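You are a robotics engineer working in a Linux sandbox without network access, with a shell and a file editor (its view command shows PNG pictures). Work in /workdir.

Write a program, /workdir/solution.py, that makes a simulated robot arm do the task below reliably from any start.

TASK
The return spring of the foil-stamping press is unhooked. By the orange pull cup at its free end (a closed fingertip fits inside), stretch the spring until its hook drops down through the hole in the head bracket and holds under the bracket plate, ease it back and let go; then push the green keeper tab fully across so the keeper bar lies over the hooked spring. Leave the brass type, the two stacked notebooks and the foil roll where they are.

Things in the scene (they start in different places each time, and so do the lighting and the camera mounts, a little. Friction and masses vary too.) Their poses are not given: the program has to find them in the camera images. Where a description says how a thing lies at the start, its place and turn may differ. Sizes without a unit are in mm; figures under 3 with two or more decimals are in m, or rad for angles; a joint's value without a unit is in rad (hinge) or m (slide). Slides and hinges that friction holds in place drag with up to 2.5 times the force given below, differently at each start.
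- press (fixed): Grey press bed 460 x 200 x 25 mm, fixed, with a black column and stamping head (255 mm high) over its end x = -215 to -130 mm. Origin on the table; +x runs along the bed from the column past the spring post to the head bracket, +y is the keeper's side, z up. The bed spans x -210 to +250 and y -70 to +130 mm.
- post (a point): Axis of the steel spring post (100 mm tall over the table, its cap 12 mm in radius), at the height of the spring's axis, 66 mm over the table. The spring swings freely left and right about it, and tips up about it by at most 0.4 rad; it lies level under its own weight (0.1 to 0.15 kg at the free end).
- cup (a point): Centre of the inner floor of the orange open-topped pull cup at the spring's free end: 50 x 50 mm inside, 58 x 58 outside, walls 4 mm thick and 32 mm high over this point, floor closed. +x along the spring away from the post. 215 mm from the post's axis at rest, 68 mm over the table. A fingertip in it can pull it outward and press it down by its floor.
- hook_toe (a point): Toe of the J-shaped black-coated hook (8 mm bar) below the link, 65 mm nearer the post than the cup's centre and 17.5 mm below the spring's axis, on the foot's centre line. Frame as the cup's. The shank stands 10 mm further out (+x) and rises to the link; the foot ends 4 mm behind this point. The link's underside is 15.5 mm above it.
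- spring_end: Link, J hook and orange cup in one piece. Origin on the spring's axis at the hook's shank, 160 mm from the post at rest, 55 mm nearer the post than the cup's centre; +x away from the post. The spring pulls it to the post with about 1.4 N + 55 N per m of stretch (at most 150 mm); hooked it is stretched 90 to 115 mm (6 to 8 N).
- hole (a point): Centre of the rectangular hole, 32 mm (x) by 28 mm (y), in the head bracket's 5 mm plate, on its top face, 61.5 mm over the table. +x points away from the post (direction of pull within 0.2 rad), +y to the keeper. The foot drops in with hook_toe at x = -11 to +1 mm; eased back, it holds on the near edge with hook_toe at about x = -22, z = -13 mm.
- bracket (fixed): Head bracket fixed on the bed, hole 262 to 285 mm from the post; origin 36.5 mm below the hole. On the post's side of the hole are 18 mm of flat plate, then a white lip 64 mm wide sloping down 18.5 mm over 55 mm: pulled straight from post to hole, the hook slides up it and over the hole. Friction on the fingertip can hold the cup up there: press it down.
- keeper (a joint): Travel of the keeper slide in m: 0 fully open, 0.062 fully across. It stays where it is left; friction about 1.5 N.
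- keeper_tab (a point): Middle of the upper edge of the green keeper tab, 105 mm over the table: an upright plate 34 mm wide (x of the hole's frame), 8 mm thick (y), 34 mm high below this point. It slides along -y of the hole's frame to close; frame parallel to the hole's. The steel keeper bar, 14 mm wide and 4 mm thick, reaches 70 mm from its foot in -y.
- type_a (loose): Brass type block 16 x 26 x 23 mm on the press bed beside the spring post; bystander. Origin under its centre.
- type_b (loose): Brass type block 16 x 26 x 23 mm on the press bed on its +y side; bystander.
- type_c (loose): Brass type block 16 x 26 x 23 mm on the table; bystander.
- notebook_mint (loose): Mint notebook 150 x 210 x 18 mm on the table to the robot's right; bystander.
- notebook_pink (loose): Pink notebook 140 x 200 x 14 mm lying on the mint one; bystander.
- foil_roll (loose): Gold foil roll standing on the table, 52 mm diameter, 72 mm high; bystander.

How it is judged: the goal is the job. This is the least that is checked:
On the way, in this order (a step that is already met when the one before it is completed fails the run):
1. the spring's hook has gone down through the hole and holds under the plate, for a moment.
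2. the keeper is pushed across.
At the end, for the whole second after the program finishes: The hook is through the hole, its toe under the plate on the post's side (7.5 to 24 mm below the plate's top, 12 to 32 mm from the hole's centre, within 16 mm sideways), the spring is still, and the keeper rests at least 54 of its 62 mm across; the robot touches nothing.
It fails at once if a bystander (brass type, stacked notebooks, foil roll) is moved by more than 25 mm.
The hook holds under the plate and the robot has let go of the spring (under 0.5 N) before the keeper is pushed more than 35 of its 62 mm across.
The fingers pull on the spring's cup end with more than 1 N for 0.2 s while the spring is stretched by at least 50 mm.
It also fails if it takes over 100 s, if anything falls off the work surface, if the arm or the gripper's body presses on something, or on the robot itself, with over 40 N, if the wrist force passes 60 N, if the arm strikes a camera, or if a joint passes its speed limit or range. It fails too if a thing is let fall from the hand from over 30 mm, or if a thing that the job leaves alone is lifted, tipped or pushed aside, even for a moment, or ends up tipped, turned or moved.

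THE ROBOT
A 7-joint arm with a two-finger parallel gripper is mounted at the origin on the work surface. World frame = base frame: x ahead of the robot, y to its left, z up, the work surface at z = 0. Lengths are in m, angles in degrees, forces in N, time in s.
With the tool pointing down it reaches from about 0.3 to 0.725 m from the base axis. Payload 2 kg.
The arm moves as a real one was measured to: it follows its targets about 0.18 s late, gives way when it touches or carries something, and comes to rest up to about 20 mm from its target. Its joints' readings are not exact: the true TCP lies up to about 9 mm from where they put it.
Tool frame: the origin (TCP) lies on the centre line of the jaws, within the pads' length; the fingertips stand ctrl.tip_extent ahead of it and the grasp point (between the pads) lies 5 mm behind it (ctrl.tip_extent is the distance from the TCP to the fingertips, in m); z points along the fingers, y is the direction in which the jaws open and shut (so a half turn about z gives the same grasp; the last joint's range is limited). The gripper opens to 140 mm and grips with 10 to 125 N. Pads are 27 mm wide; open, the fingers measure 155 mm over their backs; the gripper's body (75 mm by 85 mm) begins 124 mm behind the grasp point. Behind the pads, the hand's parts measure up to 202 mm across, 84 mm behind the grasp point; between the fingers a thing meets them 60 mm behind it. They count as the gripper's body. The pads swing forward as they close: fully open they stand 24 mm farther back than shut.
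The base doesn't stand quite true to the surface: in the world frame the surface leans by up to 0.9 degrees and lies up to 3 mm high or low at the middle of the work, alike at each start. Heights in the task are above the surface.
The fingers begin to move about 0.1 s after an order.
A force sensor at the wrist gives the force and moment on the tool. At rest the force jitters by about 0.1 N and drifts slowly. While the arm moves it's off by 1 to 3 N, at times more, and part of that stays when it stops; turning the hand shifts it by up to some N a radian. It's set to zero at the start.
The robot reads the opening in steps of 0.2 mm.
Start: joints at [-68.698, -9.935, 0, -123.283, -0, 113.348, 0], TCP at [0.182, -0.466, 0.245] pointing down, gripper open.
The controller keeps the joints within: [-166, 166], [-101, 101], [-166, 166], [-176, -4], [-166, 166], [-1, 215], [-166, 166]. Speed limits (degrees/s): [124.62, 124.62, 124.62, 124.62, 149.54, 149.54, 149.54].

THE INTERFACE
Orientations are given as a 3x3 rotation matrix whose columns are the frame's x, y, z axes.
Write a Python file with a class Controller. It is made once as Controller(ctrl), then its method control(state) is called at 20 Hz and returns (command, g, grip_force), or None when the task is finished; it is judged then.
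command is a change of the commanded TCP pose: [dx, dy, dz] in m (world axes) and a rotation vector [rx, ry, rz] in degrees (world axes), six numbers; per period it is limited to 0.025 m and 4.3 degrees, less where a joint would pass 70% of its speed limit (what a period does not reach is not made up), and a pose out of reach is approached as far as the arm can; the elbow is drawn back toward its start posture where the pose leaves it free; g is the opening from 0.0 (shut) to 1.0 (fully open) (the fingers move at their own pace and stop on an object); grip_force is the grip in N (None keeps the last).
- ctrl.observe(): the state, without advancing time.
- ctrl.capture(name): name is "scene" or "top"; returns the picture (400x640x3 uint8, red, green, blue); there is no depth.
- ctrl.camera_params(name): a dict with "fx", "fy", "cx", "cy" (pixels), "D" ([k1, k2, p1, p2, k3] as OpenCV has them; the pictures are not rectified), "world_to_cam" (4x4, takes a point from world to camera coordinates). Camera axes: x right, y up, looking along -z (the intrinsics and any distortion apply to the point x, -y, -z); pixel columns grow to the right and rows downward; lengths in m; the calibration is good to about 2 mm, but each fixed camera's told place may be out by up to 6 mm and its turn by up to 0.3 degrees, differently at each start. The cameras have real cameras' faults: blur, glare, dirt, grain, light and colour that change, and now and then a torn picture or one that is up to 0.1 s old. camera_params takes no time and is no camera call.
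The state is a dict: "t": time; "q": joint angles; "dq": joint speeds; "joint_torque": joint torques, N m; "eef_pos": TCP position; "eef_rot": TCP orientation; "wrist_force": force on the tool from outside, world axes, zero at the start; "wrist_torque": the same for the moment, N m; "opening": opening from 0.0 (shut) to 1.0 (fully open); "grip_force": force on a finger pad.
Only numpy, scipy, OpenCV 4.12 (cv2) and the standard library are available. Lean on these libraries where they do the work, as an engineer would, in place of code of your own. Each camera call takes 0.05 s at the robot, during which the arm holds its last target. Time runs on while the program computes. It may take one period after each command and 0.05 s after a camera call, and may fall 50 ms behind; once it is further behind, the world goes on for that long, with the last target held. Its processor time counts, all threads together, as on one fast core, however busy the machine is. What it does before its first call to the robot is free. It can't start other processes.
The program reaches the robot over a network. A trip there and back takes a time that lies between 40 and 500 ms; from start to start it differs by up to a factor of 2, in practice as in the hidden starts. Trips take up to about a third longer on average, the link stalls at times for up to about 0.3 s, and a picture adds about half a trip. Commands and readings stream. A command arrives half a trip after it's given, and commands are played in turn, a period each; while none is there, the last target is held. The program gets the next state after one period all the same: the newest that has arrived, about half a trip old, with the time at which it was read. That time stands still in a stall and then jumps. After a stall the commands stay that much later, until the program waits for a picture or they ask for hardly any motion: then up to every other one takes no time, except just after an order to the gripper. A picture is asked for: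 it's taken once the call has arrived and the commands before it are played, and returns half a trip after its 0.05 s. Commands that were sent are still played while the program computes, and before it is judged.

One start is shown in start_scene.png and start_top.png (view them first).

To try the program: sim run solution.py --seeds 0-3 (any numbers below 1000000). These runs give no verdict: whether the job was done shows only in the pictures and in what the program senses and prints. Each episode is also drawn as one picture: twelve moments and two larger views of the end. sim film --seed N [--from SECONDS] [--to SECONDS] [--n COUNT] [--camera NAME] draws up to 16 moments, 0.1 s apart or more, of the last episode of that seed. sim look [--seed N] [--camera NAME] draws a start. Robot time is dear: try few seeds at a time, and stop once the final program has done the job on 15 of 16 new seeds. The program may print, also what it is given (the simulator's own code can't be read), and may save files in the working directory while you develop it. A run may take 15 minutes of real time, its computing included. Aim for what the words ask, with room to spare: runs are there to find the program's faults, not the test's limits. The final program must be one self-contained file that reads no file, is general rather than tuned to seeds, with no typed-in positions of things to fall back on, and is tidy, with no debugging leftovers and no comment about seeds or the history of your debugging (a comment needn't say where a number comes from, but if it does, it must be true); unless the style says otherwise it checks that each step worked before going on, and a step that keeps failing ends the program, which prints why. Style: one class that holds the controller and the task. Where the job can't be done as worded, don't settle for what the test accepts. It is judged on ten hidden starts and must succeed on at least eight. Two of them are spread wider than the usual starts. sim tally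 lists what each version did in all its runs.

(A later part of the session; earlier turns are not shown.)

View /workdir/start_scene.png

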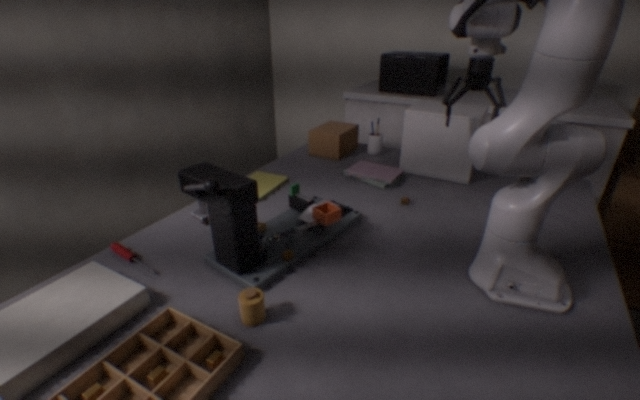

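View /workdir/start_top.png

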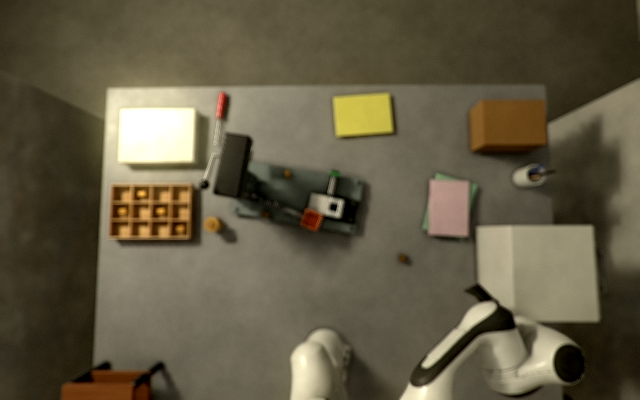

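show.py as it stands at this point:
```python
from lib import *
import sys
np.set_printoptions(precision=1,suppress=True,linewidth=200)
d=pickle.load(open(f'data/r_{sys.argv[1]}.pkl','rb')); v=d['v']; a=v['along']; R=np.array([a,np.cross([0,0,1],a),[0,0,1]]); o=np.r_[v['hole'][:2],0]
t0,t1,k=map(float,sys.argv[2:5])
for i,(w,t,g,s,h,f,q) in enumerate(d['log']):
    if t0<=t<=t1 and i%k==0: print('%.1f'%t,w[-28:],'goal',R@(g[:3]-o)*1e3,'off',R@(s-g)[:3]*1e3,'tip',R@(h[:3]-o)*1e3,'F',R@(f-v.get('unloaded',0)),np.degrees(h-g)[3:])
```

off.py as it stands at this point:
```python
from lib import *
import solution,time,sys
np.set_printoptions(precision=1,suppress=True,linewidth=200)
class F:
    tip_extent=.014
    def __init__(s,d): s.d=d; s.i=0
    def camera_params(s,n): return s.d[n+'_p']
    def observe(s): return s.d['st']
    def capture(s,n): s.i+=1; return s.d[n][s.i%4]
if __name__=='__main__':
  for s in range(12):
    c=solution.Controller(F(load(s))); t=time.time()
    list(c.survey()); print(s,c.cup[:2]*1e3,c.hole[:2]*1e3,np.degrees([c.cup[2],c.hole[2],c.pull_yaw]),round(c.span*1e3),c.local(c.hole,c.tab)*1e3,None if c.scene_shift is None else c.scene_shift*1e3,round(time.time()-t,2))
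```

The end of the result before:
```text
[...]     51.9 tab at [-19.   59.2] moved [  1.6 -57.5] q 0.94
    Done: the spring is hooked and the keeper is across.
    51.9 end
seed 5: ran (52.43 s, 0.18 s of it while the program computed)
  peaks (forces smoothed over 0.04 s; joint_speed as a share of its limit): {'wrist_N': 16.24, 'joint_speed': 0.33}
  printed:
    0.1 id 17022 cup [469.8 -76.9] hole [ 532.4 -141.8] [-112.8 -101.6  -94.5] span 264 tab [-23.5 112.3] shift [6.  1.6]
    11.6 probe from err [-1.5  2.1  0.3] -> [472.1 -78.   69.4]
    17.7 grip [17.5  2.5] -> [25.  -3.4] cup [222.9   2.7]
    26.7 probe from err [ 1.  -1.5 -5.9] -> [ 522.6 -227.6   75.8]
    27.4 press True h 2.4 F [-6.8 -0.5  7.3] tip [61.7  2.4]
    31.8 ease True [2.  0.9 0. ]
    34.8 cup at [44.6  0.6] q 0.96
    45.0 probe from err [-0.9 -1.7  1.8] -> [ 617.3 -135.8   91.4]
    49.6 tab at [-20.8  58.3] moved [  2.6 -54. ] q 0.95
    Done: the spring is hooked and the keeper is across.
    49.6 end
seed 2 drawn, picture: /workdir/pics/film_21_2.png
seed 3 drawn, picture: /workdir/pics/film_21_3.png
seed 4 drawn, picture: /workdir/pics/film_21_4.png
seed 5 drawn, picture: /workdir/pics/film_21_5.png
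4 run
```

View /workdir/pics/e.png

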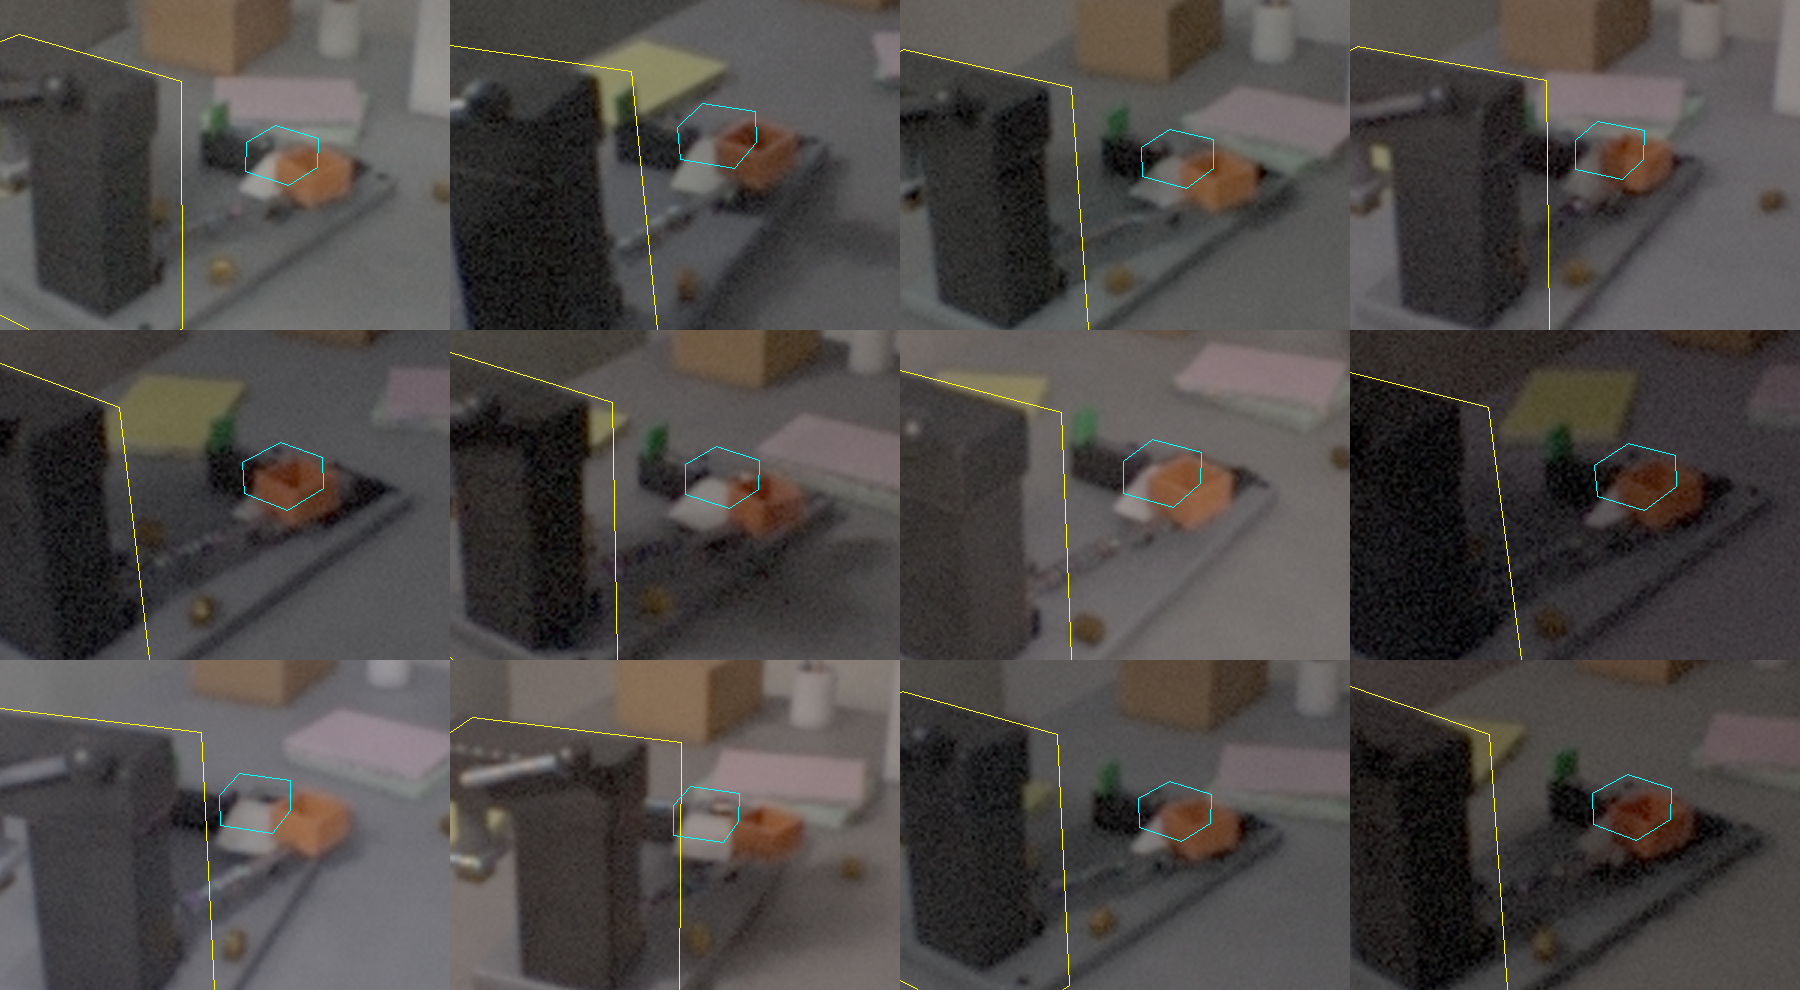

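```bash
cd /workdir; python3 show.py 13587 7 44 6; cat > ov.py <<'E'
from off import *
import sys
L=[]
for r in sys.argv[1:]:
    d=pickle.load(open(f'data/r_{r}.pkl','rb')); dd=load(0); dd['top_p']=d['cams']['top']; dd['scene_p']=p=d['cams']['scene']
    c=solution.Controller(F(dd)); c.__dict__.update(d['v'])
    for i,(n,t,h,im) in enumerate([x for x in d['pics'] if x[0]=='scene'][:3]):
        c.picture=lambda *a:im.astype(float)
        g=c.cup if i==0 else [*(h[:2]-c.along[:2]*.02),c.pull_yaw]; lift=.021*(h[2]>.085 and i>0)
        s=c.cup_in_scene(g,lift,c.scene_shift)
        if s is None: s=g[:2]
        ctr=proj(p,[*(s+c.scene_shift),.09])[0]; k=7; o=crop(gam(im,.6),ctr,60,50,k)
        for P in c.cup_shapes([*(s+c.scene_shift),g[2]],lift):
            uv=(proj(p,P)-ctr+[30,25])*k; cv2.polylines(o,[cv2.convexHull(uv.astype(np.int32))],True,(0,255,255),1)
        cv2.putText(o,f'{r} {t:.0f}',(5,20),0,.6,(255,255,255)); L.append(o)
save('pics/e.png',grid(L,4))
E
python3 ov.py 35602 13923 17022 24115 13587
```

View /workdir/pics/e.png

```text
7.3 enter_cup/move goal [-44.  -38.7 181. ] off [-0. -0. -0.] tip [-34.4 -61.  241. ] F [-0.4  0.4  0.1] [-0.2  0.5 -3.9]
7.6 enter_cup/move goal [-44.  -38.7 139.3] off [-0. -0. -0.] tip [-49.4 -44.2 236.9] F [0.1 0.6 0.7] [ 0.4  0.5 -1. ]
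7.8 enter_cup/move goal [-44.  -38.7 122. ] off [-0. -0. -0.] tip [-47.3 -39.5 227.5] F [0.8 0.3 1.5] [ 0.6  0.2 -0.9]
8.2 enter_cup/settle/hold goal [-44.  -38.7 122. ] off [-0. -0. -0.] tip [-46.3 -37.6 179.2] F [0.8 0.2 0.3] [ 0.8  0.2 -0.4]
8.5 enter_cup/settle/hold goal [-44.  -38.7 122. ] off [-0. -0. -0.] tip [-46.6 -38.9 139. ] F [ 0.1 -0.1  0.2] [0.9 0.3 0. ]
8.8 enter_cup/probe/probe goal [-44.  -38.7 121. ] off [ 0.5  0.2 -0. ] tip [-46.9 -39.6 121.7] F [-0.1 -0.1  0.3] [1.  0.6 0.2]
9.1 enter_cup/probe/probe goal [-44.  -38.7 115. ] off [ 1.3  0.3 -0. ] tip [-47.  -39.3 121.7] F [-0.2 -0.1  0.5] [1.  0.5 0.3]
9.4 enter_cup/probe/probe goal [-44.  -38.7 109. ] off [ 2.1  0.5 -0. ] tip [-46.9 -39.3 121.8] F [-0.1 -0.3  0.6] [1.  0.5 0.3]
9.6 enter_cup/probe/probe goal [-44.  -38.7 103. ] off [ 2.8  0.7 -0. ] tip [-46.3 -39.  121.9] F [ 0.1 -0.1  0.8] [0.9 0.5 0.4]
9.9 enter_cup/probe/probe goal [-44.  -38.7  97. ] off [ 3.2  0.7 -0. ] tip [-45.2 -39.  118. ] F [ 0.4 -0.3  1.1] [0.8 0.3 0.4]
10.2 enter_cup/probe/probe goal [-44.  -38.7  91. ] off [ 3.4  0.8 -0. ] tip [-44.4 -38.9 111.8] F [ 0.4 -0.   0.5] [0.7 0.3 0.5]
10.5 enter_cup/probe/probe goal [-44.  -38.7  85. ] off [ 3.4  0.8 -0. ] tip [-43.7 -38.7 106.1] F [ 0.2 -0.5  1. ] [0.7 0.2 0.5]
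10.8 enter_cup/probe/probe goal [-44.  -38.7  79. ] off [ 3.3  0.8 -0. ] tip [-43.1 -38.7  99.1] F [0.  0.1 0.6] [0.6 0.2 0.6]
11.2 enter_cup/probe/probe goal [-44.  -38.7  73. ] off [ 3.   0.8 -0. ] tip [-42.8 -38.6  92.9] F [ 0.2 -0.   0.5] [0.5 0.2 0.7]
11.5 enter_cup/probe/probe goal [-44.  -38.7  67. ] off [ 2.6  0.8 -0. ] tip [-42.8 -38.5  86.9] F [ 0.2 -0.4  0.4] [0.5 0.2 0.7]
11.7 enter_cup/probe/probe goal [-44.  -38.7  61. ] off [ 2.4  0.8 -0. ] tip [-42.8 -38.5  82.9] F [ 0.3 -0.   0.7] [0.5 0.1 0.7]
12.0 enter_cup/probe/probe goal [-44.  -38.7  55. ] off [ 2.1  0.7 -0. ] tip [-43.2 -38.5  75.5] F [ 0.3 -0.1  0.5] [0.4 0.1 0.6]
12.3 enter_cup/probe/probe goal [-44.  -38.7  49. ] off [ 1.9  0.7 -0. ] tip [-43.4 -38.4  69.4] F [ 0.2 -0.3  2.4] [0.3 0.1 0.5]
12.7 enter_cup/release/move goal [-44.  -38.7  65.7] off [ 1.9  0.7 -0. ] tip [-43.2 -35.8  68.3] F [-0.2 -0.3  4.7] [ 0.2 -0.3  0.5]
13.0 enter_cup/release/hold goal [-44.  -38.7  78.1] off [ 1.9  0.7 -0. ] tip [-43.  -33.4  67.2] F [-0.3 -0.1  7.2] [ 0.1 -0.7  0.5]
13.2 enter_cup/release/hold goal [-44.  -38.7  78.1] off [ 1.9  0.7 -0. ] tip [-42.7 -31.8  66.2] F [-0.3 -0.6  9.7] [-0.  -1.   0.5]
13.6 enter_cup/release/hold goal [-44.  -38.7  78.1] off [ 1.9  0.7 -0. ] tip [-42.3 -29.9  70. ] F [-0.3  0.1  1.2] [-0.2 -1.4  0.5]
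13.8 ok_spring/line_up/carry/move goal [-38.6 -39.4  77.7] off [ 2.3 -0.5  0.9] tip [-41.6 -31.   71.4] F [ 0.4 -0.2  0.8] [-0.2 -1.3  0.4]
14.1 ok_spring/line_up/carry/move goal [-26.2 -41.1  76.9] off [ 3.3 -2.9  2.7] tip [-41.4 -31.2  71.4] F [-0.  -0.1  0.5] [-0.2 -1.3  0.4]
14.4 ok_spring/line_up/carry/move goal [-15.3 -42.6  76.2] off [ 4.5 -5.2  4.5] tip [-41.4 -31.2  71.4] F [ 0.  -0.   0.7] [-0.2 -1.3  0.4]
14.7 hook_spring/line_up/hold goal [-12.8 -43.   76.1] off [ 4.7 -7.2  6.2] tip [-37.4 -33.   71.3] F [-0.2 -0.5  0.7] [-0.2 -1.2 -0.1]
14.9 hook_spring/line_up/hold goal [-12.8 -43.   76.1] off [ 5.  -8.2  7.3] tip [-29.6 -36.4  71.4] F [ 0.3 -0.4  0.6] [-0.4 -1.2 -0.8]
15.3 ok_spring/line_up/carry/move goal [-12.4 -38.7  76.1] off [ 6.  -8.5  8.2] tip [-18.6 -42.2  72.2] F [-1.8  0.4 -0.4] [-0.4 -0.8 -2.1]
15.6 ok_spring/line_up/carry/move goal [-11.5 -27.7  76.1] off [ 6.9 -8.1  9.3] tip [-15.7 -44.3  72.3] F [-1.5  0.5 -0.9] [-0.3 -0.6 -4.7]
15.9 ok_spring/line_up/carry/move goal [-10.3 -14.   76.1] off [ 7.7 -7.4 10.3] tip [-15.9 -45.1  72.5] F [-1.8  0.7 -0.7] [-0.3 -0.5 -7.8]
16.2 ok_spring/line_up/carry/move goal [-9.4 -2.9 76.1] off [ 8.6 -5.9 11.1] tip [-15.7 -44.9  73.6] F [-1.9  0.1 -1.5] [-0.2 -0.4 -9.8]
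16.6 ok_spring/line_up/carry/move goal [-9.   1.4 76.1] off [ 9.3 -3.1 10.7] tip [-12.  -36.3  81.1] F [-2.   0.1 -1.1] [-0.3 -0.6 -7.6]
16.9 k_spring/line_up/settle/hold goal [-9.   1.4 76.1] off [ 9.2 -0.4  9.2] tip [ -9.8 -22.5  81.6] F [-2.6 -0.  -1.8] [-0.3 -0.5 -4.3]
17.2 k_spring/line_up/settle/hold goal [-9.   1.4 76.1] off [9.  2.1 7.7] tip [ -8.  -10.2  81.4] F [-2.5  0.2 -1.7] [-0.2 -0.4 -1.8]
17.4 hook_spring/line_up/settle goal [-9.   1.4 76.1] off [8.6 3.7 6.6] tip [-6.9 -4.3 80.8] F [-2.2 -0.5 -1.2] [-0.2 -0.3 -0.9]
19.6 hook_spring/carry/move goal [-5.1 -0.4 77.9] off [8.5 3.7 6.2] tip [-6.7  3.3 76.1] F [-1.8 -0.1 -1.2] [-0.1 -0.2 -0.5]
19.9 hook_spring/carry/move goal [ 7.7 -6.4 83.8] off [9.5 3.2 6.2] tip [-6.7  3.3 76.1] F [-1.7 -0.  -1.2] [-0.1 -0.2 -0.5]
20.2 hook_spring/carry/move goal [ 22.5 -13.2  90.7] off [10.9  2.6  6.3] tip [-6.7  3.3 76.1] F [-1.7 -0.1 -1.2] [-0.1 -0.2 -0.5]
20.5 hook_spring/carry/move goal [ 31.4 -17.3  94.8] off [12.   1.8  6.5] tip [-5.7  3.2 77.1] F [-2.5 -0.1 -1.5] [-0.1 -0.1 -0.2]
20.8 hook_spring/carry/move goal [ 34.1 -17.6  95.1] off [13.1  0.3  7.4] tip [ 8.4 -1.9 80.5] F [-3.  -0.  -1.9] [-0.1  0.1 -0. ]
21.0 hook_spring/carry/move goal [ 43.8 -17.6  95.1] off [15.4 -1.4  8.9] tip [17.5 -5.4 84.2] F [-5.4  0.1 -0.2] [-0.   0.3  0.1]
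21.4 hook_spring/carry/move goal [ 57.1 -17.6  95.1] off [18.2 -3.6 10.6] tip [ 29.7 -10.6  90. ] F [-5.3  0.5 -0.4] [-0.1  0.4  0.1]
21.7 hook_spring/carry/move goal [ 67.8 -17.6  95.1] off [20.  -5.3 11.8] tip [ 32.1 -11.8  91.1] F [-6.6  0.5  0. ] [-0.   0.4  0.1]
22.0 hook_spring/settle/hold goal [ 71.1 -17.6  95.1] off [21.4 -6.5 12.2] tip [ 41.7 -14.4  95.4] F [-7.9  0.7 -0.2] [0.2 0.3 0.1]
22.3 hook_spring/settle/hold goal [ 71.1 -17.6  95.1] off [21.8 -6.3 11.8] tip [ 59.6 -21.6  97.3] F [-6.1 -0.1 -2. ] [ 0.1  0.3 -0. ]
22.6 hook_spring/settle/hold goal [ 71.1 -17.6  95.1] off [21.9 -5.  11.1] tip [ 67.7 -22.9  97.7] F [-6.2  0.4 -2. ] [0.1 0.4 0. ]
22.9 hook_spring/settle goal [ 71.1 -17.6  95.1] off [22.  -3.5 10.4] tip [ 72.2 -23.5  97.6] F [-6.6  0.7 -2.2] [ 0.2  0.4 -0. ]
23.2 hook_spring/settle goal [ 71.1 -17.6  95.1] off [21.6 -1.8  9.7] tip [ 72.5 -23.8  97.4] F [-6.7  0.8 -2.2] [ 0.2  0.4 -0. ]
23.4 hook_spring/settle goal [ 71.1 -17.6  95.1] off [21.2 -0.2  9.2] tip [ 72.8 -23.4  96.8] F [-6.8  0.7 -2.2] [ 0.2  0.5 -0. ]
23.8 hook_spring/settle goal [ 71.1 -17.6  95.1] off [20.6  1.2  8.8] tip [ 73.3 -22.5  96.1] F [-6.8  0.6 -2.1] [ 0.2  0.5 -0. ]
24.1 hook_spring/settle goal [ 71.1 -17.6  95.1] off [20.   2.3  8.7] tip [ 72.9 -20.9  95.3] F [-6.8  0.4 -2.1] [0.3 0.5 0.1]
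24.3 ss_cup/press_cup/probe/probe goal [ 71.1 -17.6  91.5] off [19.7  2.9  8.7] tip [ 72.7 -19.8  95.2] F [-6.8  0.1 -1.9] [0.3 0.4 0.2]
24.6 ss_cup/press_cup/probe/probe goal [ 71.1 -17.6  86.1] off [19.2  3.3  8.7] tip [ 72.6 -18.6  95.2] F [-6.2  0.1 -1.5] [0.3 0.4 0.2]
25.0 ss_cup/press_cup/probe/probe goal [ 71.1 -17.6  80.7] off [18.9  3.3  8.7] tip [ 72.3 -17.5  95.4] F [-6.3 -0.  -1.4] [0.3 0.3 0.3]
25.3 ss_cup/press_cup/probe/probe goal [ 71.1 -17.6  75.3] off [18.5  3.2  8.7] tip [ 72.3 -17.4  94.9] F [-6.  -0.3  1.3] [0.3 0.4 0.3]
25.5 ss_cup/press_cup/probe/probe goal [ 71.1 -17.6  69.9] off [18.2  3.2  8.7] tip [ 72.3 -17.5  94.6] F [-5.9 -0.3  2.8] [0.3 0.4 0.3]
25.9 ing/press_cup/press_cup/hold goal [ 71.1 -17.6  66.3] off [18.   3.2  8.7] tip [ 72.2 -17.6  94.3] F [-5.5 -0.1  5.3] [0.3 0.4 0.3]
26.2 ing/press_cup/press_cup/hold goal [ 71.1 -17.6  66.3] off [18.   3.2  8.7] tip [ 72.2 -17.6  93.9] F [-5.4 -0.6  7.4] [0.3 0.4 0.3]
26.4 ing/press_cup/press_cup/hold goal [ 71.1 -17.6  66.3] off [18.   3.2  8.7] tip [ 75.8 -17.6  86.9] F [-2.8  0.5 -0. ] [ 0.3  0.4 -0. ]
26.7 hook_spring/release/move goal [ 71.1 -17.6  87.9] off [18.   3.2  8.7] tip [ 70.2 -17.6  70. ] F [-6.   0.5  1.6] [0.9 1.2 0.4]
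27.1 hook_spring/release/hold goal [ 71.1 -17.6  95.1] off [18.   3.2  8.7] tip [ 70.  -17.2  70.1] F [-6.   0.2  1. ] [0.9 1.2 0.5]
27.4 hook_spring/release/hold goal [ 71.1 -17.6  95.1] off [18.   3.2  8.7] tip [ 70.9 -15.6  72.2] F [-6.5  0.2 -1.5] [0.8 1.  0.5]
27.7 hook_spring/carry/move goal [ 70.8 -17.6  95.1] off [18.   3.2  8.7] tip [ 72.5 -12.6  83.9] F [-5.2  0.2 -4.2] [0.4 0.4 0.5]
29.7 hook_spring/carry/move goal [ 62.2 -17.6  95.1] off [17.6  1.8 11.4] tip [ 72.6 -12.6  84.5] F [-5.3  0.2 -4.6] [0.4 0.4 0.5]
30.0 hook_spring/settle/hold goal [ 61.1 -17.6  95.1] off [17.2  0.4 14.1] tip [ 72.6 -12.6  84.5] F [-5.3  0.2 -4.6] [0.4 0.4 0.5]
30.3 hook_spring/settle/hold goal [ 61.1 -17.6  95.1] off [16.7 -0.9 16.8] tip [ 72.5 -12.6  84.5] F [-4.5 -0.2 -4.8] [0.4 0.4 0.5]
30.6 hook_spring/settle/hold goal [ 61.1 -17.6  95.1] off [15.  -2.4 19.3] tip [ 69.  -11.3  86.9] F [-4.8  0.  -4.5] [0.5 0.3 0.8]
30.9 hook_spring/settle goal [ 61.1 -17.6  95.1] off [13.1 -4.3 20.6] tip [ 68.3 -10.6  93.6] F [-3.9 -0.2 -3. ] [0.4 0.1 0.9]
31.2 hook_spring/settle goal [ 61.1 -17.6  95.1] off [11.5 -5.9 20.5] tip [ 68.4 -10.5  96.9] F [-3.6 -0.2 -2.9] [ 0.3 -0.   0.9]
31.5 hook_spring/settle goal [ 61.1 -17.6  95.1] off [ 9.5 -7.8 19.5] tip [ 68.4 -10.6 100.5] F [-3.3  0.  -2.6] [ 0.2 -0.2  0.9]
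31.7 hook_spring/settle goal [ 61.1 -17.6  95.1] off [ 7.8 -9.4 18. ] tip [ 68.3 -10.9 102.8] F [-2.5  0.1 -1.7] [ 0.1 -0.4  0.9]
32.1 hook_spring/settle goal [ 61.1 -17.6  95.1] off [  5.9 -11.   15.3] tip [ 68.2 -11.9 106.4] F [-1.2  1.3 -1.8] [-0.  -0.6  0.8]
32.4 hook_spring/settle goal [ 61.1 -17.6  95.1] off [  4.  -12.4  12.6] tip [ 68.  -12.9 106.6] F [-0.2  1.2 -1.4] [-0.  -0.6  0.8]
32.7 hook_spring/settle goal [ 61.1 -17.6  95.1] off [  2.2 -13.3   9.9] tip [ 67.5 -15.6 106.4] F [ 1.1  1.6 -0.4] [ 0.  -0.5  0.7]
33.0 hook_spring/settle goal [ 61.1 -17.6  95.1] off [  0.5 -13.4   7.2] tip [ 67.2 -18.  105.9] F [1.6 1.6 0.2] [ 0.  -0.3  0.7]
33.3 ss_cup/press_cup/probe/probe goal [ 61.1 -17.6  92.4] off [ -1.1 -13.    5.9] tip [ 67.  -19.6 104.8] F [1.6 1.6 1.4] [-0.1 -0.3  0.7]
33.6 ss_cup/press_cup/probe/probe goal [ 61.1 -17.6  87. ] off [ -2.7 -12.5   5.9] tip [ 67.  -19.7 104.5] F [1.7 2.  1.8] [-0.2 -0.5  0.6]
33.9 ss_cup/press_cup/probe/probe goal [ 61.1 -17.6  81.6] off [ -4.3 -11.9   5.9] tip [ 67.1 -19.7 103.1] F [1.9 2.  1.8] [-0.3 -0.6  0.5]
34.2 ss_cup/press_cup/probe/probe goal [ 61.1 -17.6  76.2] off [ -6.  -11.4   5.9] tip [ 67.3 -19.7 100.8] F [2.4 2.6 2.4] [-0.5 -0.8  0.3]
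34.5 ss_cup/press_cup/probe/probe goal [ 61.1 -17.6  70.8] off [ -7.4 -10.8   5.9] tip [ 64.9 -19.5  97.8] F [1.8 2.7 2.3] [-0.5 -0.9  0.3]
34.8 ss_cup/press_cup/probe/probe goal [ 61.1 -17.6  65.4] off [ -8.1 -10.3   5.9] tip [ 62.8 -19.4  94.9] F [1.8 2.9 3. ] [-0.6 -1.   0.2]
35.0 ss_cup/press_cup/probe/probe goal [ 61.1 -17.6  60. ] off [-8.2 -9.9  5.9] tip [ 60.8 -19.2  91.6] F [1.4 2.5 3.1] [-0.6 -1.   0.2]
35.3 ss_cup/press_cup/probe/probe goal [ 61.1 -17.6  54.6] off [-7.8 -9.6  5.9] tip [ 58.3 -19.1  86.3] F [1.1 2.7 3.6] [-0.5 -0.9  0.2]
35.7 ss_cup/press_cup/probe/probe goal [ 61.1 -17.6  49.2] off [-6.8 -9.2  5.9] tip [ 56.5 -18.9  79.9] F [0.8 3.  3.9] [-0.3 -0.7  0.2]
36.0 ss_cup/press_cup/probe/probe goal [ 61.1 -17.6  43.8] off [-5.4 -8.9  5.9] tip [ 55.7 -18.8  74.7] F [0.5 2.3 3.4] [-0.3 -0.6  0.2]
36.2 ss_cup/press_cup/probe/probe goal [ 61.1 -17.6  38.4] off [-3.9 -8.6  5.9] tip [ 55.4 -18.7  70.3] F [0.1 2.3 3.5] [-0.2 -0.5  0.2]
36.5 ing/press_cup/press_cup/hold goal [ 61.1 -17.6  37.5] off [-3.7 -8.5  5.9] tip [ 55.5 -18.6  67.7] F [-0.7  0.5  8.1] [-0.2 -0.4  0.2]
36.8 ing/press_cup/press_cup/hold goal [ 61.1 -17.6  37.5] off [-3.7 -8.5  5.9] tip [ 55.4 -18.7  67.6] F [-0.9  0.  10.4] [-0.2 -0.4  0.2]
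37.2 ing/ease_back/ease_back/move goal [ 60.6 -17.6  37.8] off [-3.8 -8.5  5.9] tip [ 55.5 -18.7  67.6] F [-1.4 -0.7 13.2] [-0.2 -0.4  0.2]
37.4 ing/ease_back/ease_back/move goal [ 57.5 -17.6  40.1] off [-5.1 -8.5  5.9] tip [ 55.4 -18.7  67.6] F [-1.2 -0.8 13.2] [-0.2 -0.4  0.2]
37.8 ing/ease_back/ease_back/move goal [ 51.7 -17.6  44.4] off [-7.4 -8.5  5.9] tip [ 55.4 -18.7  67.6] F [-1.3 -0.7 13.2] [-0.2 -0.4  0.2]
38.1 ing/ease_back/ease_back/move goal [ 44.4 -17.6  49.8] off [-10.3  -8.5   5.9] tip [ 55.4 -18.7  67.6] F [-1.3 -0.8 13.2] [-0.2 -0.4  0.2]
38.4 ing/ease_back/ease_back/move goal [ 37.1 -17.6  55.3] off [-13.3  -8.5   5.9] tip [ 55.2 -18.5  67.6] F [ 0.8 -2.1 13.5] [-0.2 -0.4  0.1]
38.6 ing/ease_back/ease_back/move goal [ 31.  -17.6  59.8] off [-15.8  -8.5   5.9] tip [ 54.9 -18.5  67.7] F [ 4.3 -1.3 10.2] [-0.6 -0.2 -0. ]
39.0 ing/ease_back/ease_back/move goal [ 27.3 -17.6  62.5] off [-17.2  -8.5   5.9] tip [ 52.4 -18.2  67.9] F [ 6.1 -0.5  6.6] [-1.1 -0.2 -0.2]
39.2 ing/ease_back/ease_back/move goal [ 26.6 -17.6  64.5] off [-17.5  -8.5   5.9] tip [ 44.3 -17.6  68. ] F [ 5.2 -0.1  5.7] [-1.1 -0.1 -0.1]
39.6 ing/ease_back/ease_back/move goal [ 26.6 -17.6  74.7] off [-17.5  -8.5   5.9] tip [ 35.2 -17.4  68.3] F [7.6 1.  1. ] [-1.1 -0.  -0.2]
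39.9 e_back/ease_back/settle/hold goal [ 26.6 -17.6  75.1] off [-19.2  -8.6   4.7] tip [ 35.1 -17.4  68.3] F [8.7 1.  0.3] [-1.2 -0.  -0.3]
40.1 e_back/ease_back/settle/hold goal [ 26.6 -17.6  75.1] off [-21.1  -8.6   4.7] tip [ 35.  -17.4  68.5] F [ 8.8  1.1 -1.6] [-1.3 -0.  -0.3]
40.5 e_back/ease_back/settle/hold goal [ 26.6 -17.6  75.1] off [-23.1  -8.7   5. ] tip [ 32.4 -17.4  73.2] F [ 8.5  1.8 -3.2] [-1.5 -0.2 -0.1]
40.8 g/ease_back/ease_back/settle goal [ 26.6 -17.6  75.1] off [-24.7  -8.8   5.5] tip [ 32.4 -17.4  73.2] F [ 9.   1.6 -3.2] [-1.5 -0.2 -0.1]
41.1 g/ease_back/ease_back/settle goal [ 26.6 -17.6  75.1] off [-26.2  -8.8   6. ] tip [ 32.3 -17.4  73.2] F [ 9.6  1.4 -3.1] [-1.5 -0.2 -0.1]
41.3 g/ease_back/ease_back/settle goal [ 26.6 -17.6  75.1] off [-27.5  -8.9   6.5] tip [ 32.3 -17.4  73.2] F [10.1  1.2 -3. ] [-1.5 -0.2 -0.1]
41.7 g/ease_back/ease_back/settle goal [ 26.6 -17.6  75.1] off [-29.1  -8.9   7. ] tip [ 32.3 -17.4  73.2] F [10.7  1.  -3.3] [-1.5 -0.2 -0.1]
41.9 g/ease_back/ease_back/settle goal [ 26.6 -17.6  75.1] off [-30.1  -9.    7.5] tip [ 32.2 -17.4  73.2] F [11.   1.  -3.6] [-1.5 -0.2 -0.1]
42.3 g/ease_back/ease_back/settle goal [ 26.6 -17.6  75.1] off [-30.1  -9.1   8. ] tip [ 32.2 -17.4  73.2] F [11.6  1.  -4. ] [-1.5 -0.2 -0.1]
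42.6 g/ease_back/ease_back/settle goal [ 26.6 -17.6  75.1] off [-30.1  -9.2   8.5] tip [ 32.1 -17.4  73.2] F [12.   1.2 -4.4] [-1.5 -0.1 -0.1]
42.9 g/ease_back/ease_back/settle goal [ 26.6 -17.6  75.1] off [-30.1  -9.3   9. ] tip [ 32.1 -17.4  73.2] F [11.8  1.3 -4.7] [-1.5 -0.1 -0.1]
43.2 heck_hooked/stand_aside/move goal [ 26.6 -17.6  78.7] off [-30.1  -9.3   9.2] tip [ 32.2 -17.4  73.2] F [11.5  1.5 -4.6] [-1.5 -0.1 -0.1]
43.5 heck_hooked/stand_aside/move goal [ 26.6 -17.6  96.2] off [-30.1  -9.3   9.2] tip [ 32.2 -17.4  73.3] F [11.4  1.5 -4.9] [-1.5 -0.1 -0.1]
43.7 heck_hooked/stand_aside/move goal [ 26.6 -17.6 122.5] off [-30.1  -9.3   9.2] tip [ 32.2 -17.4  73.3] F [11.2  1.6 -5. ] [-1.5 -0.1 -0.1]
```

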